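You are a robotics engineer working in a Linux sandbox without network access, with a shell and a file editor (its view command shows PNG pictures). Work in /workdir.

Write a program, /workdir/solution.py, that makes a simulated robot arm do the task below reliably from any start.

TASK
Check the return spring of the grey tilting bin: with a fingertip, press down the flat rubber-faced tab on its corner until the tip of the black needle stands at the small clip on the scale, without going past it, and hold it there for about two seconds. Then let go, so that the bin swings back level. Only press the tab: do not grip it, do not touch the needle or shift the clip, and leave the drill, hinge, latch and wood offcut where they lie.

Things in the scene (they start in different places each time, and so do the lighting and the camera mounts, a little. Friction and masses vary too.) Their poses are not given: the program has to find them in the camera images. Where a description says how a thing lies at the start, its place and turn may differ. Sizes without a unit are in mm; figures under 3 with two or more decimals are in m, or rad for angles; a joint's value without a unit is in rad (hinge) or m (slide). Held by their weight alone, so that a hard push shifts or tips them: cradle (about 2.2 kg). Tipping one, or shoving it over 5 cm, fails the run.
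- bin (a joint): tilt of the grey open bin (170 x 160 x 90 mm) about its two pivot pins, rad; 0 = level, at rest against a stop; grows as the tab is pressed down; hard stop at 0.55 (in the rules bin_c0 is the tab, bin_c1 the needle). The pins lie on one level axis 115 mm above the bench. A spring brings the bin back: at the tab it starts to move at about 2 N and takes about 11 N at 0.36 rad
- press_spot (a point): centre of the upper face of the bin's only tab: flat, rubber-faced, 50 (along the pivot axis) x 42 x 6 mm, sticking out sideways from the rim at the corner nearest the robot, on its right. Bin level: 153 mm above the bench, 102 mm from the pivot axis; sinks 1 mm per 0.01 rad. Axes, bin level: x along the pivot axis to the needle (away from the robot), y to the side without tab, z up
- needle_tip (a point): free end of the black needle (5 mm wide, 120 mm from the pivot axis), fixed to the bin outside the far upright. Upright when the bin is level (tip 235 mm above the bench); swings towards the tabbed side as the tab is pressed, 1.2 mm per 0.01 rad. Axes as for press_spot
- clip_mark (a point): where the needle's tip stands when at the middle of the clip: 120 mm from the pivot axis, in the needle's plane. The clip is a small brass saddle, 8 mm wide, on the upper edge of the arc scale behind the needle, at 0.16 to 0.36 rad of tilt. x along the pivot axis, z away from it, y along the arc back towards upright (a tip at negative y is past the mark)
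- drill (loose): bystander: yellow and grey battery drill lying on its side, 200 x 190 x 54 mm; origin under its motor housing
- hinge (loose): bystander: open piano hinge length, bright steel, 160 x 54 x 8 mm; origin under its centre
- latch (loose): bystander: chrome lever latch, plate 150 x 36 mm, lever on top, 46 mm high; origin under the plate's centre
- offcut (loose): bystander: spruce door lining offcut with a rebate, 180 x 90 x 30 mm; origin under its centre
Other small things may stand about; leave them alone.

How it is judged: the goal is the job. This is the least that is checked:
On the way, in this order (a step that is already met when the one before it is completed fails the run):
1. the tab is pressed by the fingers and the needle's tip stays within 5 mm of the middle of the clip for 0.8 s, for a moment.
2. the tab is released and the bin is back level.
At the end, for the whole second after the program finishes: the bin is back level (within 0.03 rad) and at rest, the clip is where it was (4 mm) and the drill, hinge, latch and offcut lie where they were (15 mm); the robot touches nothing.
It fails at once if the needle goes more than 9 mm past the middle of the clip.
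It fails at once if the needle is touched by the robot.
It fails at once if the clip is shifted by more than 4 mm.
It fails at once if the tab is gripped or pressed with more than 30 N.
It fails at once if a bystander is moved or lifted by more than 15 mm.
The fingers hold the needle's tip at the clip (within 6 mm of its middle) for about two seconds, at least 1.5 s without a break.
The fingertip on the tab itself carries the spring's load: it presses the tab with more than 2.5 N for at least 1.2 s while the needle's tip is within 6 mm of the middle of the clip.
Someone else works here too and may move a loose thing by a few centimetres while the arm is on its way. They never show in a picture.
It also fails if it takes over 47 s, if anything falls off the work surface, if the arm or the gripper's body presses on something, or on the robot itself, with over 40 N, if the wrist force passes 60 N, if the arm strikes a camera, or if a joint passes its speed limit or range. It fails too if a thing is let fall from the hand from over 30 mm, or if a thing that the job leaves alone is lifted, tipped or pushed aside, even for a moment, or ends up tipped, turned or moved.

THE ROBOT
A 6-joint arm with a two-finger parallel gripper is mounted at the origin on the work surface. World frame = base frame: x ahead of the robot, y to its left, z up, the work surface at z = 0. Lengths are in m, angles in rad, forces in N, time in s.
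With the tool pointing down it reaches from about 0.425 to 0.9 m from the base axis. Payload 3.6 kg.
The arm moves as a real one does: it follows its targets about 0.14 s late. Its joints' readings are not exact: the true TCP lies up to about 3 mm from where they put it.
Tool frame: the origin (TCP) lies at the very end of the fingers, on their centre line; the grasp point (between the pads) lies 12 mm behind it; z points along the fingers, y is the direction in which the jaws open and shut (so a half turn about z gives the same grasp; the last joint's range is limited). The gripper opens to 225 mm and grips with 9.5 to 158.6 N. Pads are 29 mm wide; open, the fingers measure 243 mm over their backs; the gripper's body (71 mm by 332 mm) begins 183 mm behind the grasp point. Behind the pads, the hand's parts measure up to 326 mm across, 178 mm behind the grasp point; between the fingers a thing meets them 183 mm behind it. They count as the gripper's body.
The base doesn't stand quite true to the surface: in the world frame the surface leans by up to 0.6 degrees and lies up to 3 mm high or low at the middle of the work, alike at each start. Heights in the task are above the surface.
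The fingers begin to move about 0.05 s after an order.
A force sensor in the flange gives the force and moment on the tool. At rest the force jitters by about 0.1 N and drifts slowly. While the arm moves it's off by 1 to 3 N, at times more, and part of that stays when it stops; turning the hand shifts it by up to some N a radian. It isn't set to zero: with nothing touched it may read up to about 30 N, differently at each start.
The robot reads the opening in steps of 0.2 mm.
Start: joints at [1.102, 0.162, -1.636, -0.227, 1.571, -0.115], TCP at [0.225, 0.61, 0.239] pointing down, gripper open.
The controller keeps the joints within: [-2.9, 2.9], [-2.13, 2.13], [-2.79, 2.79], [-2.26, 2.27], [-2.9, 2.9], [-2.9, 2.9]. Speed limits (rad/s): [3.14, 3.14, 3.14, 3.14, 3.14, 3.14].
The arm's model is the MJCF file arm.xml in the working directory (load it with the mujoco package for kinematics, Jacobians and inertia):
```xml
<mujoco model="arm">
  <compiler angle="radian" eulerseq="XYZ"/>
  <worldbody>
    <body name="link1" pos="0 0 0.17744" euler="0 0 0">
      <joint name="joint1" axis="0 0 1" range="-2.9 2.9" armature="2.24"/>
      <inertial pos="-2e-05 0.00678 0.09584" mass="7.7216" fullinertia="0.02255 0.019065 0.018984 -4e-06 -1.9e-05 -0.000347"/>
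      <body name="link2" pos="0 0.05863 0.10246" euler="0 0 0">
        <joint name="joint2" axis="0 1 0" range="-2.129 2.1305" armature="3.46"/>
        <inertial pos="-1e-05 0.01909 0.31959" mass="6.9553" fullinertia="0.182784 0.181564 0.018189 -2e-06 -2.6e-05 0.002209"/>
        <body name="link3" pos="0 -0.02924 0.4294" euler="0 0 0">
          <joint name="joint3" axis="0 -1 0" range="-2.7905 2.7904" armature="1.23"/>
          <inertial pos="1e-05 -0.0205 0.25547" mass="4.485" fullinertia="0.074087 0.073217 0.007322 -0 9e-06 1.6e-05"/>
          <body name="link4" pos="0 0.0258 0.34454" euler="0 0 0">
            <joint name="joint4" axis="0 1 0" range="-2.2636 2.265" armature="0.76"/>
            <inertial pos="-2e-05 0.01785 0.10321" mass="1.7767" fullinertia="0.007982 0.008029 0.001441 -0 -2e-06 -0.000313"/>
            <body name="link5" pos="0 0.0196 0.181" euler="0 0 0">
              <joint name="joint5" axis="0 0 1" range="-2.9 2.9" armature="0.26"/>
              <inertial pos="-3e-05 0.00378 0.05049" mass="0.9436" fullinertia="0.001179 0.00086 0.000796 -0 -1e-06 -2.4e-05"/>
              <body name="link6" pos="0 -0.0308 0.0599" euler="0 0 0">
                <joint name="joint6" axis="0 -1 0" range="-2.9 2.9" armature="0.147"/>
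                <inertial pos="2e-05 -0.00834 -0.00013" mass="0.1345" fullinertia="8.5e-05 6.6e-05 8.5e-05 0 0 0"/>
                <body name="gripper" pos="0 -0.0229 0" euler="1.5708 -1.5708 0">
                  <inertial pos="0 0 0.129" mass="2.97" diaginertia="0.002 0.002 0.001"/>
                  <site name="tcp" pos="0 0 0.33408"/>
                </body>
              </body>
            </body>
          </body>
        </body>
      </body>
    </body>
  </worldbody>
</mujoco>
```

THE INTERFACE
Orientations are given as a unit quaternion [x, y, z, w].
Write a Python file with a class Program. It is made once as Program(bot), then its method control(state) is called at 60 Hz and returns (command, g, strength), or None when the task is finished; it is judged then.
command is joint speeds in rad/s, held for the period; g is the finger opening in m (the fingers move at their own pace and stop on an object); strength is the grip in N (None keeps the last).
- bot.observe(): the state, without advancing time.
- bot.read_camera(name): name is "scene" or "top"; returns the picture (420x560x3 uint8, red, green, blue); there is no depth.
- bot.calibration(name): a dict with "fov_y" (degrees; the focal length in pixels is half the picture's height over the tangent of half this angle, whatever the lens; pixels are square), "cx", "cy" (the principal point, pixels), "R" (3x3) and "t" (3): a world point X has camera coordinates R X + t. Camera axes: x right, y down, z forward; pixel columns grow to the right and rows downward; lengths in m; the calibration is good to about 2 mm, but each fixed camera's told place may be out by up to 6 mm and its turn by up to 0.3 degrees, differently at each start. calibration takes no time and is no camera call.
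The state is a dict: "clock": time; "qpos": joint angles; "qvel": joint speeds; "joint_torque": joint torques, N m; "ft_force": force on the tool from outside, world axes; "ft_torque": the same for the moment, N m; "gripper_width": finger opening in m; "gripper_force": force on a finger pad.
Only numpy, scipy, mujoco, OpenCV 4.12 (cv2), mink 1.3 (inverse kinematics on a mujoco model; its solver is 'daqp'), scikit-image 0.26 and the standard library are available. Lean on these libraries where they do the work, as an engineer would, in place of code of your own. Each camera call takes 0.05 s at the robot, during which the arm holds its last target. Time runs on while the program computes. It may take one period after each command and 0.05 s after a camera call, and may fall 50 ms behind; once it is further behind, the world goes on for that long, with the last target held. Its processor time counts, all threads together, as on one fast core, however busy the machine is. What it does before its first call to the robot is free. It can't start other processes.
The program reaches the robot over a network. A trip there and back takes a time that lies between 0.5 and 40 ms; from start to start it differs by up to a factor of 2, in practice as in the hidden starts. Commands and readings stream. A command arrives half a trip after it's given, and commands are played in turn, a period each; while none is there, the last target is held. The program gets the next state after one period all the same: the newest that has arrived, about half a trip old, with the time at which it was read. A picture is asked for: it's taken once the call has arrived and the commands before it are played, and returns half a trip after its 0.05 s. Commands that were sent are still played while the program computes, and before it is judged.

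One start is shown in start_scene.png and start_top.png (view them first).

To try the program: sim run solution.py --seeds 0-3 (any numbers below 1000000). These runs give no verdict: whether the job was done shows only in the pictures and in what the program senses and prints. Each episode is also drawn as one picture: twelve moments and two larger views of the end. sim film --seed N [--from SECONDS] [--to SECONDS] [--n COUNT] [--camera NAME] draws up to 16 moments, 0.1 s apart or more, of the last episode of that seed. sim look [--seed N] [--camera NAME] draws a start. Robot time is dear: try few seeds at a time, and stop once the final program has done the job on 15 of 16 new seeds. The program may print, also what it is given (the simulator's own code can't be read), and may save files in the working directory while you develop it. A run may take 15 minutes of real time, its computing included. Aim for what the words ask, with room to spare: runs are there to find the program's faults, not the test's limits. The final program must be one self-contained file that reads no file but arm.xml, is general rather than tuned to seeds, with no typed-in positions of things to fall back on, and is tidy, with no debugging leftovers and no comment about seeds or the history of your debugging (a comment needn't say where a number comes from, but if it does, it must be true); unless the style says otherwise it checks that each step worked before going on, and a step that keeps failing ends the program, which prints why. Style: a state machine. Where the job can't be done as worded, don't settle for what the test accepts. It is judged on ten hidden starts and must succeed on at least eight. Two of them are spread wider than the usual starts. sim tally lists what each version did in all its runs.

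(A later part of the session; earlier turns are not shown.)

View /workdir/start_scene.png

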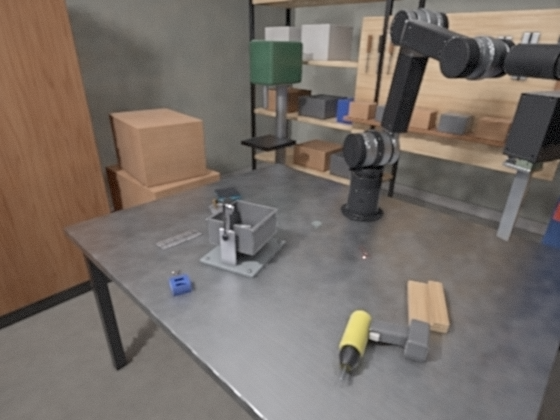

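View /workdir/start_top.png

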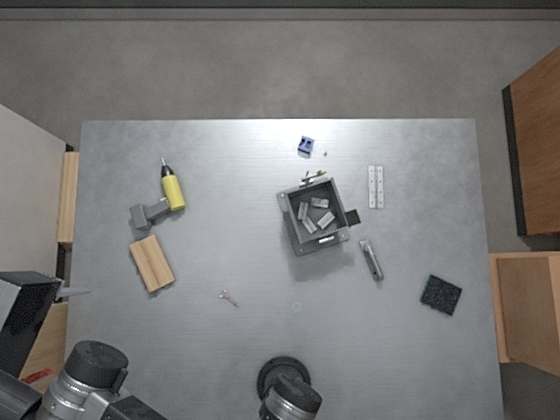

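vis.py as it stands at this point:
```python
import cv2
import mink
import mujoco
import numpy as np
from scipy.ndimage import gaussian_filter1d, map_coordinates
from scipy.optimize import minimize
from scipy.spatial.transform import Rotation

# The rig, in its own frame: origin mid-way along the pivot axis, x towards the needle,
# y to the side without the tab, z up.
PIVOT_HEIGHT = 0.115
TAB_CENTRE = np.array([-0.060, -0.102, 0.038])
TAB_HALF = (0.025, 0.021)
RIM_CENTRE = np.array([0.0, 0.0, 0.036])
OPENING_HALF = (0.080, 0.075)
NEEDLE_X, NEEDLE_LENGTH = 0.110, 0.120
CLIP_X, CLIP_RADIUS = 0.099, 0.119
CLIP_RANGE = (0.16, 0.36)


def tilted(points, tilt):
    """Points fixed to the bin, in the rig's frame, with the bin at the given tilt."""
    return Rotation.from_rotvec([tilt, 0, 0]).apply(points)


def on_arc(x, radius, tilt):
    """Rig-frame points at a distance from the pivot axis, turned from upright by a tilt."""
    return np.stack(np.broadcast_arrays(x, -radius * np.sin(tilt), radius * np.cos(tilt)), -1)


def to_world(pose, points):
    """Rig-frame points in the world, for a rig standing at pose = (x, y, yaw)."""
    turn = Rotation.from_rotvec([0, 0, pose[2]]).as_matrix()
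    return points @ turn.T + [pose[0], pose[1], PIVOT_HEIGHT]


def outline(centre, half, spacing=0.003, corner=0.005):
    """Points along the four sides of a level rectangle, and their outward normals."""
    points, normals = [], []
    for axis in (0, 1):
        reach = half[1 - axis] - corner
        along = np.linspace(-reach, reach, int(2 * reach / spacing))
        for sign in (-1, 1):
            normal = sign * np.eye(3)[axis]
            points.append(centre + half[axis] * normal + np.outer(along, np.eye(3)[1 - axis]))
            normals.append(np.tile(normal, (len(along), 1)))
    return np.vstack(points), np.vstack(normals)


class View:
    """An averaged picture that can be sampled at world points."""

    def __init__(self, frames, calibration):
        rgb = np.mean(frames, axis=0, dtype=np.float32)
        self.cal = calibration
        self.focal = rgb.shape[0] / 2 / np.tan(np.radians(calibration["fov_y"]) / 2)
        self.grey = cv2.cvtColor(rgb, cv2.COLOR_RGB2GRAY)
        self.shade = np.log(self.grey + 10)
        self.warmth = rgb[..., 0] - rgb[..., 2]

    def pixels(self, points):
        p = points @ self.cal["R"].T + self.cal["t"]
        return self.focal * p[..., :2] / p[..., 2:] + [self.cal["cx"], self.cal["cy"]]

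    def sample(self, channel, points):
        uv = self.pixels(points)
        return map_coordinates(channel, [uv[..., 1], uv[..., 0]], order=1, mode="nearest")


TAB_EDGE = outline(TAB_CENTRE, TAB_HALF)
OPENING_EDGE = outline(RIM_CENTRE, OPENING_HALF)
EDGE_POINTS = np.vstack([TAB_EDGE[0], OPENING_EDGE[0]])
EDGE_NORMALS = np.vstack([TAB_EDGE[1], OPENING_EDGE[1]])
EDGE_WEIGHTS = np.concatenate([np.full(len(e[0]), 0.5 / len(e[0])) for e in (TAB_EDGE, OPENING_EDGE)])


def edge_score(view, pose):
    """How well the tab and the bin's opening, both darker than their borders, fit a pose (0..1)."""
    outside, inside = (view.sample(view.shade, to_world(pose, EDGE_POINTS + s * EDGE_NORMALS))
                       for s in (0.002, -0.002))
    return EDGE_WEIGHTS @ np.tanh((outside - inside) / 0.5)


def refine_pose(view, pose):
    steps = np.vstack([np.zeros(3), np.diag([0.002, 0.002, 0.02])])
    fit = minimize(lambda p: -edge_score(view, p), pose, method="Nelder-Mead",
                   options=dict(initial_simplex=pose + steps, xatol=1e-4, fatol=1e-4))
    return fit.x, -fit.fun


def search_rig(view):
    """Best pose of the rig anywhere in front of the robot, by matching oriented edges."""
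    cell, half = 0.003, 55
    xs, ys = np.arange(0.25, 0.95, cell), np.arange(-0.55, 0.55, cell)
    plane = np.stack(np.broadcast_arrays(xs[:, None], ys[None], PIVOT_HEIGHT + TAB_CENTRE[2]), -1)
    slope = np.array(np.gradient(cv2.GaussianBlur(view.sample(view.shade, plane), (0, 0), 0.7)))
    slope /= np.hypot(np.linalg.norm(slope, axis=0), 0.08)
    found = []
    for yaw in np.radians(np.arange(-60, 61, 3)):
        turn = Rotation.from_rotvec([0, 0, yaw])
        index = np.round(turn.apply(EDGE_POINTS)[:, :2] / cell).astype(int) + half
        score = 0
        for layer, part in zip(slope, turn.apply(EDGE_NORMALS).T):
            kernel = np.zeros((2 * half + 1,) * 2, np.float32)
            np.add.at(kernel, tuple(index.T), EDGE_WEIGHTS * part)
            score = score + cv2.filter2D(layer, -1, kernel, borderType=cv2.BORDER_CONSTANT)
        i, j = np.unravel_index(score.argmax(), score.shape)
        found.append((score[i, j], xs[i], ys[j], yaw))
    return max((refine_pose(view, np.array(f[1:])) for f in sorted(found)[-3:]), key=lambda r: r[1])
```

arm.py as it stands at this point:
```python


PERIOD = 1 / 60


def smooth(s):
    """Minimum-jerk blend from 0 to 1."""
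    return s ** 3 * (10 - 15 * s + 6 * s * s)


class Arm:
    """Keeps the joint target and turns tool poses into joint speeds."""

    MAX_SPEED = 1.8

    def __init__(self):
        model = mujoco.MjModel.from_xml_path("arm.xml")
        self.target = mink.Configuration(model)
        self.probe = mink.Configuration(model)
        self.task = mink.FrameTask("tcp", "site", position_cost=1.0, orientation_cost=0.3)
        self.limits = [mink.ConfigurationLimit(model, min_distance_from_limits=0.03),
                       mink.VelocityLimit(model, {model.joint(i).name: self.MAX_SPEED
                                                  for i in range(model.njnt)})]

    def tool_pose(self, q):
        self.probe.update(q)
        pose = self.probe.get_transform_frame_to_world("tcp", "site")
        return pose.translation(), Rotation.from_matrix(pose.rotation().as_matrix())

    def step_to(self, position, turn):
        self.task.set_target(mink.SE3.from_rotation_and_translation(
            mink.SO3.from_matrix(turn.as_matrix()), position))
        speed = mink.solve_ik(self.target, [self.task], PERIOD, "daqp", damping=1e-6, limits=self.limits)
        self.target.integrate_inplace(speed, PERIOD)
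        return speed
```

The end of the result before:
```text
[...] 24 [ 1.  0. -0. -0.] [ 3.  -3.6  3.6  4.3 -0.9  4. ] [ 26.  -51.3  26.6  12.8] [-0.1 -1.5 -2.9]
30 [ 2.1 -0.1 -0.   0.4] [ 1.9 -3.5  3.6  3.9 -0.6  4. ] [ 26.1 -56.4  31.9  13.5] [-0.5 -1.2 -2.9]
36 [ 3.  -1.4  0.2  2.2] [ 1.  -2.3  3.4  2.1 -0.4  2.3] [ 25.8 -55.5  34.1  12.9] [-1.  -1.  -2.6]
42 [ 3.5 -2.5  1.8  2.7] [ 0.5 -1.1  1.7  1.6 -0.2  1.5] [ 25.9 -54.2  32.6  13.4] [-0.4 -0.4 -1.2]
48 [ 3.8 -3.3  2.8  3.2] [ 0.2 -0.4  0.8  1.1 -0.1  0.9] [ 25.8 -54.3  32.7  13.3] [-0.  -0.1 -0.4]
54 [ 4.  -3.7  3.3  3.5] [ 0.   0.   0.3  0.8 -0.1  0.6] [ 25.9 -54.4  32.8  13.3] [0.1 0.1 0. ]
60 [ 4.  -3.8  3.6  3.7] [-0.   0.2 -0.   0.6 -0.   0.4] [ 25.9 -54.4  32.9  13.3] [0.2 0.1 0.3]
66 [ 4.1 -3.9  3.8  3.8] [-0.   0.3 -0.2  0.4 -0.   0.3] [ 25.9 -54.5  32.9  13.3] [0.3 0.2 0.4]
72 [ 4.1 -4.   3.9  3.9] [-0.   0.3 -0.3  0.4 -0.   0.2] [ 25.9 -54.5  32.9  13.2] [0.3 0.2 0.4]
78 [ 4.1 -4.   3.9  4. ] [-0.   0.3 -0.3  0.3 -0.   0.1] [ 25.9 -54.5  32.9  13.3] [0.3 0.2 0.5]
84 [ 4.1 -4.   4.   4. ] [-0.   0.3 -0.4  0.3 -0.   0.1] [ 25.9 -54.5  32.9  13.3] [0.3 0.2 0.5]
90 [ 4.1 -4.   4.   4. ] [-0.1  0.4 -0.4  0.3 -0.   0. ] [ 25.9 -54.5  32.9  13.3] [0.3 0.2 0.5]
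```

```bash
cd /workdir; cat > t7.py <<'E'
from vis import *
import pickle,glob
np.set_printoptions(linewidth=200,suppress=True,precision=3)
V,P=pickle.load(open('data/looks.pk','rb'))
def clip(v,p,ch):
    tilts=np.arange(0.0,0.52,0.004);xs=CLIP_X+np.arange(-.02,.0201,.0005)
    w=v.sample(ch,to_world(p,on_arc(xs[:,None],CLIP_RADIUS,tilts)));w=w-np.median(w)
    pk=w.max();w=np.clip(w-.4*pk,0,None);return w.sum(0)@tilts/w.sum(),w.sum(1)@xs/w.sum(),pk
R=[]
for (fr,c),p in zip(V,P):
    v=View(fr,c);rgb=np.mean(fr,0);cam=-c['R'].T@c['t'];d=Rotation.from_euler('z',-p[2]).apply(to_world(p,np.array([.1,-.03,.12]))-cam);sl=d[:2]/-d[2]
    a=clip(v,p,v.warmth);b=clip(v,p,v.warmth/cv2.GaussianBlur(v.grey,(0,0),1))
    # needle at rest
    ys=np.arange(-.012,.0121,.0003);xs=np.arange(.104,.13,.0005)
    G=np.stack(np.broadcast_arrays(xs[:,None],ys[None],.12),-1);G[...,1]+=(G[...,0]-.113)*sl[1]/sl[0]*.5
    im=v.sample(v.shade,to_world(p,G));im=np.median(im,1)[:,None]-im
    pr=im[10:18].mean(0);j=pr.argmax();col=im[:,j-3:j+4].mean(1);k=np.nonzero(col>.5*col[8:].max())[0].max()
    R.append([*sl,a[0],b[0]-a[0],a[1]*1e3,a[2],ys[j]*1e3,xs[k]*1e3,pr.max()])
R=np.array(R);print(R);print(np.sort(R[:,2]));print(R.mean(0),R.std(0))
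for y,x in((4,0),(7,0),(6,1),(3,1)):print(np.polyfit(R[:,x],R[:,y],1))
E
python t7.py
```

```text
[[  0.156  -0.02    0.174  -0.003  97.982  27.044  -0.9   113.      0.334]
 [  0.281  -0.089   0.228  -0.001  96.866  33.762  -3.    112.      0.36 ]
 [  0.256   0.046   0.269   0.001  97.611  32.651  -1.5   114.      0.477]
 [  0.199   0.064   0.318   0.001  98.671  31.135  -1.2   113.5     0.185]
 [  0.213   0.051   0.286  -0.002  99.681  35.926  -2.4   115.      0.378]
 [  0.275   0.029   0.192   0.001  99.409  26.704  -4.2   115.      0.903]
 [  0.242   0.026   0.353   0.001 100.652  24.791  -1.2   117.      0.265]
 [  0.159   0.009   0.21   -0.002 102.27   31.684   0.3   117.      0.582]
 [  0.259   0.097   0.344  -0.004  99.631  24.614  -2.4   117.      0.238]
 [  0.192  -0.078   0.294   0.004  98.719  29.792  -1.8   114.      0.51 ]
 [  0.257   0.046   0.283  -0.002  97.952  33.326  -4.5   111.5     0.324]
 [  0.222  -0.005   0.201  -0.002  98.277  27.859  -1.8   113.5     0.42 ]
 [  0.164   0.03    0.236  -0.016 100.905  48.5    -0.9   115.5     0.585]
 [  0.216   0.102   0.177   0.001  98.837  26.094  -2.1   113.5     0.625]
 [  0.256   0.024   0.294  -0.005  99.305  50.032  -0.    113.5     0.495]
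 [  0.185   0.132   0.269  -0.006  99.488  38.796  -0.6   113.      0.658]
 [  0.232   0.04    0.272  -0.007  98.983  34.526  -0.9   112.5     0.707]
 [  0.286  -0.108   0.199   0.     98.573  31.16   -1.2   114.      0.698]
 [  0.214   0.094   0.358  -0.003  97.894  42.56   -0.3   113.5     0.368]
 [  0.214   0.055   0.227  -0.01   99.784  40.887  -1.2   112.      0.641]
 [  0.214   0.106   0.267  -0.002  98.621  29.443  -3.    114.      0.486]
 [  0.243   0.109   0.292  -0.001 100.415  24.303  -3.    115.5     0.617]
 [  0.169  -0.019   0.238   0.001 102.498  40.416   1.5   117.5     0.455]
 [  0.269   0.055   0.292  -0.005  96.251  30.949  -0.3   110.      0.284]
 [  0.237   0.071   0.273   0.005  99.989  26.     -2.7   112.      0.711]
 [  0.169  -0.111   0.154  -0.004  97.23   35.954   0.9   111.5     0.34 ]
 [  0.211  -0.034   0.34   -0.002  97.367  37.596  -2.4   111.      0.149]
 [  0.289  -0.037   0.332  -0.006  96.052  30.014  -0.9   112.      0.703]
 [  0.153   0.204   0.158  -0.002  99.087  26.526   1.8   113.      0.399]
 [  0.257  -0.04    0.167   0.002  99.876  27.241   0.9   115.5     0.709]
 [  0.188  -0.083   0.307  -0.019 102.037  45.891   3.3   116.      0.493]
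 [  0.248  -0.145   0.312   0.001  97.554  29.755  -6.    113.      0.376]
 [  0.172  -0.006   0.294   0.005 100.869  26.57   -1.5   116.5     0.616]
 [  0.221  -0.02    0.269  -0.001 102.261  34.836  -0.3   116.5     0.535]
 [  0.254   0.049   0.267  -0.008  99.298  49.918  -0.9   112.5     0.42 ]
 [  0.179  -0.132   0.193  -0.002 104.209  41.236  -0.    119.      0.266]
 [  0.218   0.003   0.309  -0.002  99.08   24.719  -0.9   113.      0.434]
 [  0.185   0.08    0.241   0.005 103.136  24.094  -3.6   119.      0.367]
 [  0.226  -0.149   0.338  -0.008  98.549  43.65    0.9   112.      0.538]
 [  0.185   0.128   0.287  -0.006  98.947  51.036  -2.7   112.5     0.457]
 [  0.189   0.092   0.3     0.    100.747  28.842  -1.8   115.      0.632]
 [  0.312   0.052   0.325  -0.003 102.227  20.542  -0.3   116.5     0.43 ]
 [  0.235   0.035   0.189  -0.007 100.85   41.635  -0.9   115.      0.497]
 [  0.197  -0.036   0.273  -0.    102.17   29.962  -0.3   116.      0.53 ]]
[0.154 0.158 0.167 0.174 0.177 0.189 0.192 0.193 0.199 0.201 0.21  0.227 0.228 0.236 0.238 0.241 0.267 0.267 0.269 0.269 0.269 0.272 0.273 0.273 0.283 0.286 0.287 0.292 0.292 0.294 0.294 0.294 0.3
 0.307 0.309 0.312 0.318 0.325 0.332 0.338 0.34  0.344 0.353 0.358]
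[  0.22    0.016   0.264  -0.003  99.564  33.477  -1.227 114.193   0.482] [0.04  0.079 0.056 0.005 1.852 7.911 1.714 2.108 0.161]
[-16.032 103.097]
[-11.872 116.81 ]
[-2.906 -1.18 ]
[ 0.002 -0.003]
```

```bash
cd /workdir; cat > vis2.py <<'E'


def read_clip(view, pose):
    """Tilt at which the brass clip sits and its offset along the pivot axis, or None."""
    tilts = np.arange(0.0, 0.52, 0.004)
    offsets = np.arange(-0.016, 0.0161, 0.0005)
    warmth = view.sample(view.warmth, to_world(pose, on_arc(CLIP_X + offsets[:, None], CLIP_RADIUS, tilts)))
    warmth = warmth - np.median(warmth, axis=1, keepdims=True)
    blob = gaussian_filter(warmth, 4) - gaussian_filter(warmth, 20)
    on_scale = (np.abs(offsets[:, None]) < 0.008) & (np.abs(tilts - np.mean(CLIP_RANGE)) < 0.14)
    peak = np.unravel_index(np.where(on_scale, blob, -np.inf).argmax(), blob.shape)
    if blob[peak] < 0.5:
        return None
    weight = np.clip(warmth - 0.4 * warmth[peak], 0, None) * (np.abs(tilts - tilts[peak[1]]) < 0.08)
    weight /= weight.sum()
    return weight.sum(0) @ tilts, weight.sum(1) @ offsets


def read_needle(view, reference, pose, expected, window):
    """Tilt of the needle within a window round the expected tilt, or None.

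    The needle's end shows as a thin line that is darker than in the reference picture, in which
    it stands elsewhere; the clip and the background cancel."""
    step, flank = 0.002, 22
    reach = int(window / step) + flank
    tilts = expected + step * np.arange(-reach, reach + 1)
    radii = NEEDLE_LENGTH - np.linspace(0, 0.020, 6)
    strip = on_arc(NEEDLE_X + np.array([-0.001, 0.001])[:, None, None], radii[:, None], tilts)
    strip = to_world(pose, strip)
    darker = (reference.sample(reference.shade, strip) - view.sample(view.shade, strip)).mean((0, 1))
    darker = gaussian_filter(darker, 4)
    ridge = darker[flank:-flank] - (darker[:-2 * flank] + darker[2 * flank:]) / 2
    best = ridge.argmax()
    if DEBUG: print('  ridge',round(ridge[best],3),'2nd',round(np.max(ridge[np.abs(np.arange(len(ridge))-best)>18],initial=0),3),end=' ')
    if ridge[best] < 0.05 or best in (0, len(ridge) - 1):
        return None
    return tilts[flank + best]
E
sed -i 's/gaussian_filter1d/gaussian_filter/; s|self.warmth = rgb\[..., 0\] - rgb\[..., 2\]|self.warmth = (rgb[..., 0] - rgb[..., 2]) / np.sqrt(cv2.GaussianBlur(self.grey, (0, 0), 1) + 10)|' vis.py
cat > t8.py <<'E'
from vis import *
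import pickle,glob
DEBUG=1
exec(open('vis2.py').read().replace("    if blob[peak] < 0.5","    print(round(blob[peak],2),end=' ')\n    if blob[peak] < 0.5"))
V,P=pickle.load(open('data/looks.pk','rb'))
print(np.sort([read_clip(View(*v),p)[0] for v,p in zip(V,P)]).round(3))
for f in sorted(glob.glob('old/e*.pk')):
    log,pics,cal,p,clip=pickle.load(open(f,'rb'))
    W=[View(fr['top'],cal['top']) for t,fr,s in pics]
    print([np.round(read_clip(w,p),4) for w in W])
    for k in (2,3,4):print(round(pics[k][0],3),read_needle(W[k],W[1],p,pics[k][0],.07),read_needle(W[1],W[k],p,0,.05),read_needle(W[5],W[k],p,0,.05))
E
python t8.py
```

```text
1.3 1.52 1.55 1.43 1.47 1.35 1.17 1.46 1.31 1.42 1.5 1.34 1.84 1.22 1.83 1.51 1.53 1.41 1.61 1.75 1.46 1.04 1.75 1.4 1.35 1.42 1.51 1.44 1.23 1.24 1.67 1.52 1.18 1.5 1.72 1.45 1.09 1.29 1.59 1.77 1.41 0.76 1.56 1.42 [0.152 0.157 0.169 0.172 0.178 0.186 0.191 0.192 0.198 0.2   0.208 0.222
 0.228 0.23  0.238 0.243 0.262 0.266 0.267 0.268 0.269 0.27  0.273 0.275
 0.282 0.284 0.285 0.29  0.291 0.292 0.296 0.297 0.298 0.299 0.309 0.313
 0.319 0.323 0.33  0.334 0.339 0.342 0.353 0.356]
1.54 1.53 1.53 1.54 1.58 1.46 [array([ 0.2703, -0.0016]), array([ 0.27  , -0.0017]), array([ 0.2701, -0.0016]), array([ 0.2714, -0.0017]), array([ 0.2688, -0.0013]), array([ 0.287 , -0.0032])]
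  ridge 0.327 2nd 0.0   ridge 0.336 2nd 0.0   ridge 0.47 2nd 0.0 0.136 0.12380272746419123 0.008 0.024
  ridge 0.299 2nd 0.0   ridge 0.348 2nd 0.0   ridge 0.467 2nd 0.0 0.204 0.18970409119628684 0.008 0.022
  ridge 0.439 2nd 0.0   ridge 0.341 2nd 0.0   ridge 0.462 2nd 0.0 0.252 0.23760545492838242 0.008 0.024
1.29 1.31 1.3 1.3 1.28 1.48 [array([ 0.1725, -0.0016]), array([ 0.1722, -0.0016]), array([ 0.1737, -0.0016]), array([ 0.172 , -0.0017]), array([ 0.1722, -0.0016]), array([ 0.1864, -0.003 ])]
  ridge 0.448 2nd 0.0   ridge 0.445 2nd 0.0   ridge 0.456 2nd 0.0 0.087 0.061297004482311644 0.004 0.012
  ridge 0.264 2nd 0.042   ridge 0.309 2nd 0.022   ridge 0.334 2nd 0.0 0.131 0.10694550672346748 0.004 0.016
  ridge 0.302 2nd 0.0   ridge 0.292 2nd 0.0   ridge 0.306 2nd 0.0 0.155 0.1305940089646233 0.002 0.014
1.52 1.49 1.5 1.48 1.55 1.47 [array([ 0.2264, -0.0024]), array([ 0.2268, -0.0023]), array([ 0.2285, -0.0023]), array([ 0.2279, -0.002 ]), array([ 0.2254, -0.0015]), array([ 0.2353, -0.0037])]
  ridge 0.34 2nd 0.104   ridge 0.444 2nd 0.0   ridge 0.454 2nd 0.0 0.115 0.1087788970274467 0.018000000000000002 0.032
  ridge 0.316 2nd 0.0   ridge 0.389 2nd 0.0   ridge 0.366 2nd 0.0 0.172 0.16816834554117005 0.016 0.028
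  ridge 0.297 2nd 0.026   ridge 0.38 2nd 0.0   ridge 0.357 2nd 0.0 0.21 0.21155779405489342 0.016 0.028
```

```bash
cd /workdir; cat > solution.py <<'E'
"""Checks the return spring of the tilting bin.

The top camera finds the rig and the clip. One edge of the closed fingertips then follows the
tab along its arc in a few steps; after each step the camera reads the needle, so the last step
is short and ends at the clip. The finger holds there, then lets the bin back to level.

    LOOK -> APPROACH -> TOUCH -> PRESS -> HOLD -> RELEASE -> VERIFY -> DONE
    a step that fails -> RECOVER -> LOOK, or GIVE_UP when attempts or time run out
"""
from collections import deque
from enum import Enum, auto

import cv2
import mink
import mujoco
import numpy as np
from scipy.ndimage import gaussian_filter, map_coordinates
from scipy.optimize import minimize
from scipy.spatial.transform import Rotation

# The rig in its own frame: origin mid-way along the pivot axis, x towards the needle,
# y to the side without the tab, z up. Lengths in m, tilts in rad.
PIVOT_HEIGHT = 0.115
TAB_CENTRE = np.array([-0.060, -0.102, 0.038])
TAB_HALF = (0.025, 0.021)
RIM_CENTRE = np.array([0.0, 0.0, 0.036])
OPENING_HALF = (0.080, 0.075)
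NEEDLE_X, NEEDLE_LENGTH = 0.110, 0.120
CLIP_X, CLIP_RADIUS = 0.099, 0.116
CLIP_RANGE = (0.16, 0.36)

# Vision
FRAMES = 4                # pictures averaged into one view
MIN_RIG_SCORE = 0.25
MIN_CLIP_CONTRAST = 0.45
MIN_NEEDLE_CONTRAST = 0.05
NEEDLE_WINDOW = 0.08      # the needle is sought this far either side of the expected tilt
RIG_MOVED = 0.003

# Motion
PERIOD = 1 / 60
GRIP = 20.0
TRAVEL_HEIGHT = 0.33      # fingertips well above the needle and the scale
FINGER_HALF = 0.009       # from the TCP to the fingertip's edge that presses
LEAN = 0.10               # the hand leans over the bin so that only this edge touches
HOVER_TILT = -0.18        # the finger starts on the tab's arc, continued above level
TOUCH_LIMIT = 0.11        # it must have met the tab by this tilt
TOUCH_SPEED = 0.08        # rad/s
TOUCH_FORCE = 2.0
MAX_FORCE = 22.0
MAX_STEP = 0.15
LAST_STEP = 0.07
SHORT_TOLERANCE, PAST_TOLERANCE = 0.012, 0.025
LEVEL_TOLERANCE = 0.03
HOLD_TIME = 2.0
UNWIND, UNWIND_TIME = 0.0018, 1.1
CLEARANCE = 0.04

MAX_PRESS_STEPS = 7
MAX_ATTEMPTS = 3
LAST_RETRY_TIME = 22.0


# ---------------------------------------------------------------------------- geometry

def on_arc(x, radius, tilt):
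    """Rig-frame points at a distance from the pivot axis, turned from upright by a tilt."""
    return np.stack(np.broadcast_arrays(x, -radius * np.sin(tilt), radius * np.cos(tilt)), -1)


def to_world(pose, points):
    """Rig-frame points in the world, for a rig standing at pose = (x, y, yaw)."""
    turn = Rotation.from_euler("z", pose[2]).as_matrix()
    return points @ turn.T + [pose[0], pose[1], PIVOT_HEIGHT]


def outline(centre, half, spacing=0.003, corner=0.005):
    """Points along the four sides of a level rectangle, their outward normals and weights."""
    points, normals = [], []
    for axis in (0, 1):
        reach = half[1 - axis] - corner
        along = np.linspace(-reach, reach, int(2 * reach / spacing))
        for sign in (-1, 1):
            normal = sign * np.eye(3)[axis]
            points.extend(centre + half[axis] * normal + np.outer(along, np.eye(3)[1 - axis]))
            normals.extend([normal] * len(along))
    return points, normals, np.full(len(points), 0.5 / len(points))


EDGE_POINTS, EDGE_NORMALS, EDGE_WEIGHTS = map(
    np.concatenate, zip(outline(TAB_CENTRE, TAB_HALF), outline(RIM_CENTRE, OPENING_HALF)))


# ---------------------------------------------------------------------------- vision

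class View:
    """An averaged picture that can be sampled at world points."""

    def __init__(self, frames, calibration):
        rgb = np.mean(frames, axis=0, dtype=np.float32)
        grey = cv2.cvtColor(rgb, cv2.COLOR_RGB2GRAY) + 10
        self.cal = calibration
        self.focal = rgb.shape[0] / 2 / np.tan(np.radians(calibration["fov_y"]) / 2)
        self.shade = np.log(grey)
        self.warmth = (rgb[..., 0] - rgb[..., 2]) / np.sqrt(cv2.GaussianBlur(grey, (0, 0), 1))

    def pixels(self, points):
        p = points @ self.cal["R"].T + self.cal["t"]
        return self.focal * p[..., :2] / p[..., 2:] + [self.cal["cx"], self.cal["cy"]]

    def sample(self, channel, points):
        uv = self.pixels(points)
        return map_coordinates(channel, [uv[..., 1], uv[..., 0]], order=1, mode="nearest")


def edge_score(view, pose):
    """How well the tab and the bin's opening, both darker than their borders, fit a pose."""
    outside, inside = (view.sample(view.shade, to_world(pose, EDGE_POINTS + side * EDGE_NORMALS))
                       for side in (0.002, -0.002))
    return EDGE_WEIGHTS @ np.tanh((outside - inside) / 0.5)


def refine_pose(view, pose):
    simplex = pose + np.vstack([np.zeros(3), np.diag([0.002, 0.002, 0.02])])
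    fit = minimize(lambda p: -edge_score(view, p), pose, method="Nelder-Mead",
                   options=dict(initial_simplex=simplex, xatol=1e-4, fatol=1e-4))
    return fit.x, -fit.fun


def find_rig(view):
    """Pose (x, y, yaw) of the level rig, by matching its edges all over the bench, or None."""
    cell, half = 0.003, 55
    xs, ys = np.arange(0.25, 0.95, cell), np.arange(-0.55, 0.55, cell)
    plane = np.stack(np.broadcast_arrays(xs[:, None], ys, PIVOT_HEIGHT + TAB_CENTRE[2]), -1)
    slope = np.array(np.gradient(gaussian_filter(view.sample(view.shade, plane), 0.7)))
    slope /= np.hypot(np.linalg.norm(slope, axis=0), 0.08)
    matches = []
    for yaw in np.radians(np.arange(-60, 61, 3)):
        turn = Rotation.from_euler("z", yaw)
        index = np.round(turn.apply(EDGE_POINTS)[:, :2] / cell).astype(int) + half
        score = 0
        for layer, normal in zip(slope, turn.apply(EDGE_NORMALS).T):
            kernel = np.zeros((2 * half + 1,) * 2, np.float32)
            np.add.at(kernel, tuple(index.T), EDGE_WEIGHTS * normal)
            score = score + cv2.filter2D(layer, -1, kernel, borderType=cv2.BORDER_CONSTANT)
        i, j = np.unravel_index(score.argmax(), score.shape)
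        matches.append((score[i, j], xs[i], ys[j], yaw))
    fits = [refine_pose(view, np.array(match[1:])) for match in sorted(matches)[-3:]]
    pose, score = max(fits, key=lambda fit: fit[1])
    return pose if score > MIN_RIG_SCORE else None


def read_clip(view, pose):
    """Tilt at which the brass clip sits and its offset along the pivot axis, or None."""
    tilts = np.arange(0.0, 0.52, 0.004)
    offsets = np.arange(-0.016, 0.0161, 0.0005)
    band = to_world(pose, on_arc(CLIP_X + offsets[:, None], CLIP_RADIUS, tilts))
    warmth = view.sample(view.warmth, band)
    warmth -= np.median(warmth, axis=1, keepdims=True)
    blob = gaussian_filter(warmth, 4) - gaussian_filter(warmth, 20)
    on_scale = ((np.abs(offsets[:, None]) < 0.008)
                & (tilts > CLIP_RANGE[0] - 0.04) & (tilts < CLIP_RANGE[1] + 0.04))
    peak = np.unravel_index(np.where(on_scale, blob, -np.inf).argmax(), blob.shape)
    if blob[peak] < MIN_CLIP_CONTRAST:
        return None
    weight = np.clip(warmth - 0.4 * warmth[peak], 0, None) * (np.abs(tilts - tilts[peak[1]]) < 0.08)
    weight /= weight.sum()
    return weight.sum(0) @ tilts, weight.sum(1) @ offsets


def clip_shift(first, second):
    """Distance between two readings of the clip."""
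    return np.hypot(CLIP_RADIUS * (first[0] - second[0]), first[1] - second[1])


def read_needle(view, reference, pose, expected):
    """Tilt of the needle, sought round the expected tilt, or None.

    The needle's end shows as a thin line that is darker than in the reference view, where it
    stands elsewhere; the clip and the background cancel.
    """
    step, flank = 0.002, 22
    reach = round(NEEDLE_WINDOW / step) + flank
    tilts = expected + step * np.arange(-reach, reach + 1)
    faces = NEEDLE_X + np.array([-0.001, 0.001])
    radii = NEEDLE_LENGTH - np.linspace(0, 0.020, 6)
    strip = to_world(pose, on_arc(faces[:, None, None], radii[:, None], tilts))
    darker = reference.sample(reference.shade, strip) - view.sample(view.shade, strip)
    darker = gaussian_filter(darker.mean((0, 1)), 4)
    line = darker[flank:-flank] - np.maximum(darker[:-2 * flank], darker[2 * flank:])
    best = line.argmax()
    if line[best] < MIN_NEEDLE_CONTRAST or best in (0, len(line) - 1):
        return None
    return tilts[flank + best]


# ---------------------------------------------------------------------------- arm

def ticks(duration):
    return max(1, round(duration / PERIOD))


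def blend(duration):
    """Minimum-jerk progress from 0 to 1, one value a period."""
    s = np.linspace(0, 1, ticks(duration) + 1)[1:]
    return s ** 3 * (10 - 15 * s + 6 * s * s)


def wait(duration):
    for _ in range(ticks(duration)):
        yield np.zeros(6)


class Arm:
    """Keeps the joint target and turns tool poses into joint speeds."""

    MAX_SPEED = 1.8

    def __init__(self):
        model = mujoco.MjModel.from_xml_path("arm.xml")
        self.target = mink.Configuration(model)
        self.probe = mink.Configuration(model)
        self.task = mink.FrameTask("tcp", "site", position_cost=1.0, orientation_cost=0.3)
        speeds = {model.joint(i).name: self.MAX_SPEED for i in range(model.njnt)}
        self.limits = [mink.ConfigurationLimit(model, min_distance_from_limits=0.03),
                       mink.VelocityLimit(model, speeds)]

    def tool_pose(self, q=None):
        """Position and turn of the tool at the given joint angles, by default the target's."""
        self.probe.update(self.target.q if q is None else q)
        pose = self.probe.get_transform_frame_to_world("tcp", "site")
        return pose.translation(), Rotation.from_matrix(pose.rotation().as_matrix())

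    def speed_towards(self, position, turn):
        self.task.set_target(mink.SE3.from_rotation_and_translation(
            mink.SO3.from_matrix(turn.as_matrix()), position))
        return mink.solve_ik(self.target, [self.task], PERIOD, "daqp", damping=1e-6, limits=self.limits)

    def step_to(self, position, turn):
        speed = self.speed_towards(position, turn)
        self.target.integrate_inplace(speed, PERIOD)
        return speed

    def move(self, position, turn, duration):
        """Moves the tool smoothly, swinging round the base axis."""
        start, start_turn = self.tool_pose()
        rotation = (turn * start_turn.inv()).as_rotvec()
        a, b = (np.array([np.hypot(x, y), np.arctan2(y, x), z]) for x, y, z in (start, position))
        for s in blend(duration):
            radius, azimuth, z = a + s * (b - a)
            yield self.step_to(np.array([radius * np.cos(azimuth), radius * np.sin(azimuth), z]),
                               Rotation.from_rotvec(s * rotation) * start_turn)

    def move_to_height(self, z, duration):
        position, turn = self.tool_pose()
        yield from self.move([*position[:2], z], turn, duration)


# ---------------------------------------------------------------------------- state machine

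class Step(Enum):
    LOOK = auto()
    APPROACH = auto()
    TOUCH = auto()
    PRESS = auto()
    HOLD = auto()
    RELEASE = auto()
    VERIFY = auto()
    RECOVER = auto()
    GIVE_UP = auto()
    DONE = auto()


class StepFailed(Exception):
    """A step's check did not pass."""


class Program:
    """Each step is a generator that yields joint speeds and returns the next step."""

    def __init__(self, bot):
        self.bot = bot
        self.arm = Arm()
        self.steps = {Step.LOOK: self.look, Step.APPROACH: self.approach, Step.TOUCH: self.touch,
                      Step.PRESS: self.press, Step.HOLD: self.hold, Step.RELEASE: self.release,
                      Step.VERIFY: self.verify, Step.RECOVER: self.recover, Step.GIVE_UP: self.give_up}
        self.step = Step.LOOK
        self.commands = self.run()
        self.state = None
        self.forces = deque(maxlen=15)
        self.force_zero = np.zeros(3)
        self.failures = 0
        self.lookout = None       # tool pose from which the arm hides nothing
        self.pose = None          # the rig's (x, y, yaw)
        self.clip = None          # the clip's (tilt, offset along the pivot axis)
        self.hand = None          # the tool's turn while pressing
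        self.tilt = None          # the bin's tilt at the joint target; None while off the tab
        self.arrived = None       # when the last step of the press ended
        self.unwind = np.zeros(6)  # joint offset sent on top of the target
        self.level_view = None
        self.pressed_view = None

    def control(self, state):
        self.state = state
        self.forces.append(state["ft_force"])
        speed = next(self.commands, None)
        return None if speed is None else (speed, 0.0, GRIP)

    def run(self):
        self.arm.target.update(self.state["qpos"])
        self.lookout = self.arm.tool_pose()
        while self.step is not Step.DONE:
            try:
                self.step = yield from self.steps[self.step]()
            except StepFailed as why:
                print(f"{self.step.name} failed: {why}")
                self.failures += 1
                retry = (self.step is not Step.VERIFY and self.failures < MAX_ATTEMPTS
                         and self.state["clock"] < LAST_RETRY_TIME)
                self.step = Step.RECOVER if retry else Step.GIVE_UP

    # ------------------------------------------------------------------------ steps

    def look(self):
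        view = self.take_view()
        self.pose = find_rig(view)
        if self.pose is None:
            raise StepFailed("the bin is not to be seen")
        self.clip = read_clip(view, self.pose)
        if self.clip is None:
            raise StepFailed("the clip is not to be seen")
        yield from wait(PERIOD)
        return Step.APPROACH

    def approach(self):
        hover = self.tab_point(HOVER_TILT)
        self.hand = self.choose_hand(hover)
        yield from self.arm.move_to_height(TRAVEL_HEIGHT, 0.8)
        yield from self.arm.move([*hover[:2], TRAVEL_HEIGHT], self.hand, 2.5)
        yield from self.arm.move(hover, self.hand, 1.5)
        yield from wait(0.5)
        if np.linalg.norm(self.arm.tool_pose(self.state["qpos"])[0] - hover) > 0.005:
            raise StepFailed("the arm did not reach the tab")
        self.level_view = self.take_view()
        clip = read_clip(self.level_view, self.pose)
        if clip is None or clip_shift(clip, self.clip) > RIG_MOVED:
            raise StepFailed("the rig is no longer where it was seen")
        self.clip = clip
        return Step.TOUCH

    def touch(self):
        yield from wait(0.3)
        self.force_zero = np.mean(self.forces, axis=0)
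        for tilt in np.arange(HOVER_TILT, TOUCH_LIMIT, TOUCH_SPEED * PERIOD):
            yield self.arm.step_to(self.tab_point(tilt), self.hand)
            if self.load()[2] > TOUCH_FORCE:
                lag = self.arm.tool_pose(self.state["qpos"])[0][2] - self.arm.tool_pose()[0][2]
                self.tilt = lag / abs(TAB_CENTRE[1])
                return Step.PRESS
        raise StepFailed("the finger did not meet the tab")

    def press(self):
        for _ in range(MAX_PRESS_STEPS):
            gap = self.clip[0] - self.tilt
            stride = gap if gap < 1.4 * LAST_STEP else min(gap - LAST_STEP, MAX_STEP)
            for speed in self.follow_tab(self.tilt + stride, 0.5 + 5 * stride):
                yield speed
                if np.linalg.norm(self.load()) > MAX_FORCE:
                    raise StepFailed("the tab resists too much")
            self.arrived = self.state["clock"]
            yield from wait(0.5)
            self.tilt, self.pressed_view = self.measure_tilt(self.level_view, self.tilt)
            gap = self.clip[0] - self.tilt
            if gap < -PAST_TOLERANCE:
                raise StepFailed("the needle went past the clip")
            if gap < SHORT_TOLERANCE:
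                return Step.HOLD
        raise StepFailed("the needle does not reach the clip")

    def hold(self):
        yield from wait(PERIOD)
        yield from wait(self.arrived + HOLD_TIME - UNWIND_TIME - self.state["clock"])
        yield from self.unwind_joints()
        load = self.load()[2]
        if load < TOUCH_FORCE / 2:
            raise StepFailed("the finger lost the spring's load")
        short = 1000 * NEEDLE_LENGTH * (self.clip[0] - self.tilt)
        print(f"Held at {self.tilt:.3f} rad with {load:.1f} N, {short:.1f} mm short of the clip's middle.")
        return Step.RELEASE

    def release(self):
        yield from self.leave_tab()
        yield from wait(0.5)
        return Step.VERIFY

    def verify(self):
        tilt, view = self.measure_tilt(self.pressed_view, 0.0)
        if abs(tilt) > LEVEL_TOLERANCE:
            raise StepFailed(f"the bin seems to stay tilted by {tilt:.3f} rad")
        clip = read_clip(view, self.pose)
        if clip is None or clip_shift(clip, self.clip) > RIG_MOVED:
            raise StepFailed("the clip is not where it was")
        print(f"The bin is back level; the clip is within {1000 * clip_shift(clip, self.clip):.1f} mm of its place.")
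        yield from wait(PERIOD)
        return Step.DONE

    def recover(self):
        yield from self.leave_tab()
        position, turn = self.lookout
        if np.linalg.norm(self.arm.tool_pose()[0] - position) > CLEARANCE:
            yield from self.arm.move_to_height(TRAVEL_HEIGHT, 1.0)
            yield from self.arm.move([*position[:2], TRAVEL_HEIGHT], turn, 2.2)
        yield from wait(0.3)
        return Step.LOOK

    def give_up(self):
        print("Giving up.")
        yield from self.leave_tab()
        yield from self.arm.move_to_height(TRAVEL_HEIGHT, 1.2)
        yield from wait(0.3)
        return Step.DONE

    # ------------------------------------------------------------------------ sensing

    def take_view(self):
        return View([self.bot.read_camera("top") for _ in range(FRAMES)], self.bot.calibration("top"))

    def measure_tilt(self, reference, expected):
        """The needle's tilt and the view it was read in."""
        for _ in range(MAX_ATTEMPTS):
            view = self.take_view()
            tilt = read_needle(view, reference, self.pose, expected)
            if tilt is not None:
                return tilt, view
        raise StepFailed(f"the needle is not to be seen near {expected:.2f} rad")

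    def load(self):
        """Force on the fingers over the last few periods."""
        return np.mean(list(self.forces)[-3:], axis=0) - self.force_zero

    # ------------------------------------------------------------------------ moving

    def tab_point(self, tilt):
        """Where the TCP is when the fingertip's edge rests on the middle of the tilted tab."""
        spot = Rotation.from_euler("x", tilt).apply(TAB_CENTRE)
        return to_world(self.pose, spot - [0, FINGER_HALF, 0])

    def choose_hand(self, goal):
        """Jaws across the pivot axis, so that the hand's body leaves the needle in view;
        of the two such turns, the one that moves the last joint least."""
        position, turn = self.lookout
        swing = np.arctan2(goal[1], goal[0]) - np.arctan2(position[1], position[0])
        carried = Rotation.from_euler("z", swing) * turn
        turns = [Rotation.from_euler("ZXZ", [self.pose[2], np.pi - LEAN, flip]) for flip in (0, np.pi)]
        return min(turns, key=lambda candidate: (candidate * carried.inv()).magnitude())

    def follow_tab(self, goal, duration):
        """Moves the finger along the tab's arc, so that the rubber does not drag the cradle."""
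        start = self.tilt
        offset = self.arm.tool_pose()[0] - self.tab_point(start)
        for s in blend(duration):
            self.tilt = start + s * (goal - start)
            yield self.arm.step_to(self.tab_point(self.tilt) + offset, self.hand)

    def unwind_joints(self):
        """Loads every joint slightly the way it will turn on release.

        Joints that reverse stick until their drives have overcome the friction. Left to break
        free one by one, they would push the finger down and sideways.
        """
        rise = self.tab_point(0.0) - self.tab_point(self.tilt)
        travel = self.arm.speed_towards(self.arm.tool_pose()[0] + 0.1 * rise, self.hand) * PERIOD / 0.1
        unwind = np.clip(travel, -UNWIND, UNWIND)
        change, self.unwind = unwind - self.unwind, unwind
        yield change / PERIOD
        yield from wait(UNWIND_TIME)

    def leave_tab(self):
        """Lets the bin back to level under the finger and lifts the finger clear."""
        if self.tilt is None:
            return
        if not self.unwind.any():
            yield from self.unwind_joints()
        duration = 1.0 + 3 * abs(self.tilt)
        fade = self.unwind / (ticks(duration) * PERIOD)
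        for speed in self.follow_tab(-0.05, duration):
            yield speed - fade
        self.tilt, self.unwind = None, np.zeros(6)
        yield from self.arm.move_to_height(self.arm.tool_pose()[0][2] + CLEARANCE, 0.7)
E
cat > dev_tail.py <<'E'

import pickle,time
Base=Program
class Program(Base):
    def __init__(s,bot):
        super().__init__(bot);s.log=[];s.pics=[]
    def take_view(s):
        fr=[s.bot.read_camera('top') for _ in range(FRAMES)]
        s.pics.append((s.step.name,{'top':fr,'scene':[s.bot.read_camera('scene') for _ in range(2)]},s.tilt,s.state['clock']))
        return View(fr,s.bot.calibration('top'))
    def measure_tilt(s,r,e):
        t,v=super().measure_tilt(r,e);print('exp %.3f got %.3f clip %.3f'%(e,t,s.clip[0]),s.load().round(1));return t,v
    def control(s,st):
        r=super().control(st);s.log.append((s.step.name,st,s.arm.target.q.copy(),s.tilt))
        if r is None:
            print(s.pose.round(3));pickle.dump((s.log,s.pics,{n:s.bot.calibration(n) for n in('top','scene')},s.pose,s.clip,s.force_zero),open('data/r%d.pk'%time.time_ns(),'wb'))
        return r
E
cat solution.py dev_tail.py > dev.py; sim run dev.py --seeds 1-4; sim tally
```

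```text
seed 1: ran (18.89 s, 0.32 s of it while the program computed)
  peaks (forces smoothed over 0.04 s; joint_speed as a share of its limit): {'wrist_N': 10.28, 'joint_speed': 0.31}
  printed:
    exp 0.164 got 0.188 clip 0.234 [-1.2  1.2  6.4]
    exp 0.234 got 0.226 clip 0.234 [-2.2  0.3  8. ]
    Held at 0.226 rad with 7.8 N, 1.0 mm short of the clip's middle.
    exp 0.000 got 0.030 clip 0.234 [ 0.4 -0.1 -0.3]
    The bin is back level; the clip is within 1.8 mm of its place.
    [0.601 0.025 0.362]
seed 2: ran (19.47 s, 0.31 s of it while the program computed)
  peaks (forces smoothed over 0.04 s; joint_speed as a share of its limit): {'wrist_N': 10.45, 'joint_speed': 0.29}
  printed:
    exp 0.167 got 0.189 clip 0.276 [-1.   3.9  5.4]
    exp 0.276 got 0.266 clip 0.276 [-2.9  3.7  8. ]
    Held at 0.266 rad with 8.0 N, 1.2 mm short of the clip's middle.
    exp 0.000 got 0.012 clip 0.276 [ 0.1 -0.1 -1.1]
    The bin is back level; the clip is within 1.5 mm of its place.
    [ 0.593  0.05  -0.326]
seed 3: ran (18.57 s, 0.36 s of it while the program computed)
  peaks (forces smoothed over 0.04 s; joint_speed as a share of its limit): {'wrist_N': 7.68, 'joint_speed': 0.32}
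  printed:
    exp 0.107 got 0.115 clip 0.177 [-1.9  1.7  3.8]
    exp 0.177 got 0.167 clip 0.177 [-1.9  2.2  5. ]
    Held at 0.167 rad with 5.0 N, 1.2 mm short of the clip's middle.
    exp 0.000 got 0.004 clip 0.177 [-0.9 -0.3 -0.5]
    The bin is back level; the clip is within 0.3 mm of its place.
    [0.481 0.027 0.061]
seed 4: ran (22.2 s, 0.31 s of it while the program computed)
  peaks (forces smoothed over 0.04 s; joint_speed as a share of its limit): {'wrist_N': 10.43, 'joint_speed': 0.29}
  printed:
    exp 0.167 got 0.173 clip 0.297 [-1.9  2.6  5.9]
    exp 0.227 got 0.219 clip 0.297 [-1.8  2.5  6.8]
    exp 0.297 got 0.285 clip 0.297 [-2.6  2.2  8.8]
    exp 0.297 got 0.291 clip 0.297 [-2.8 -0.   9.3]
    Held at 0.291 rad with 9.2 N, 0.7 mm short of the clip's middle.
    exp 0.000 got 0.030 clip 0.297 [ 0.3  0.  -0.3]
    The bin is back level; the clip is within 0.7 mm of its place.
    [ 0.584  0.047 -0.334]
seed 1 drawn, picture: /workdir/pics/film_12_1.png
seed 2 drawn, picture: /workdir/pics/film_12_2.png
seed 3 drawn, picture: /workdir/pics/film_12_3.png
seed 4 drawn, picture: /workdir/pics/film_12_4.png
4 run
version 1, cap.py: 4 runs, on seeds 0-3; peak wrist force 0 N, highest fall 0 mm, largest shift of a thing to be left alone 0 mm
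version 2, e1.py: 3 runs, on seeds 1-3; peak wrist force 10 N, highest fall 0 mm, largest shift of a thing to be left alone 2 mm
version 3, e2.py: 1 runs, on seeds 3; peak wrist force 4 N, highest fall 0 mm, largest shift of a thing to be left alone 0 mm
version 4, dev.py: 4 runs, on seeds 1-4; peak wrist force 10 N, highest fall 0 mm, largest shift of a thing to be left alone 1 mm
The program as it stands hasn't run.
```

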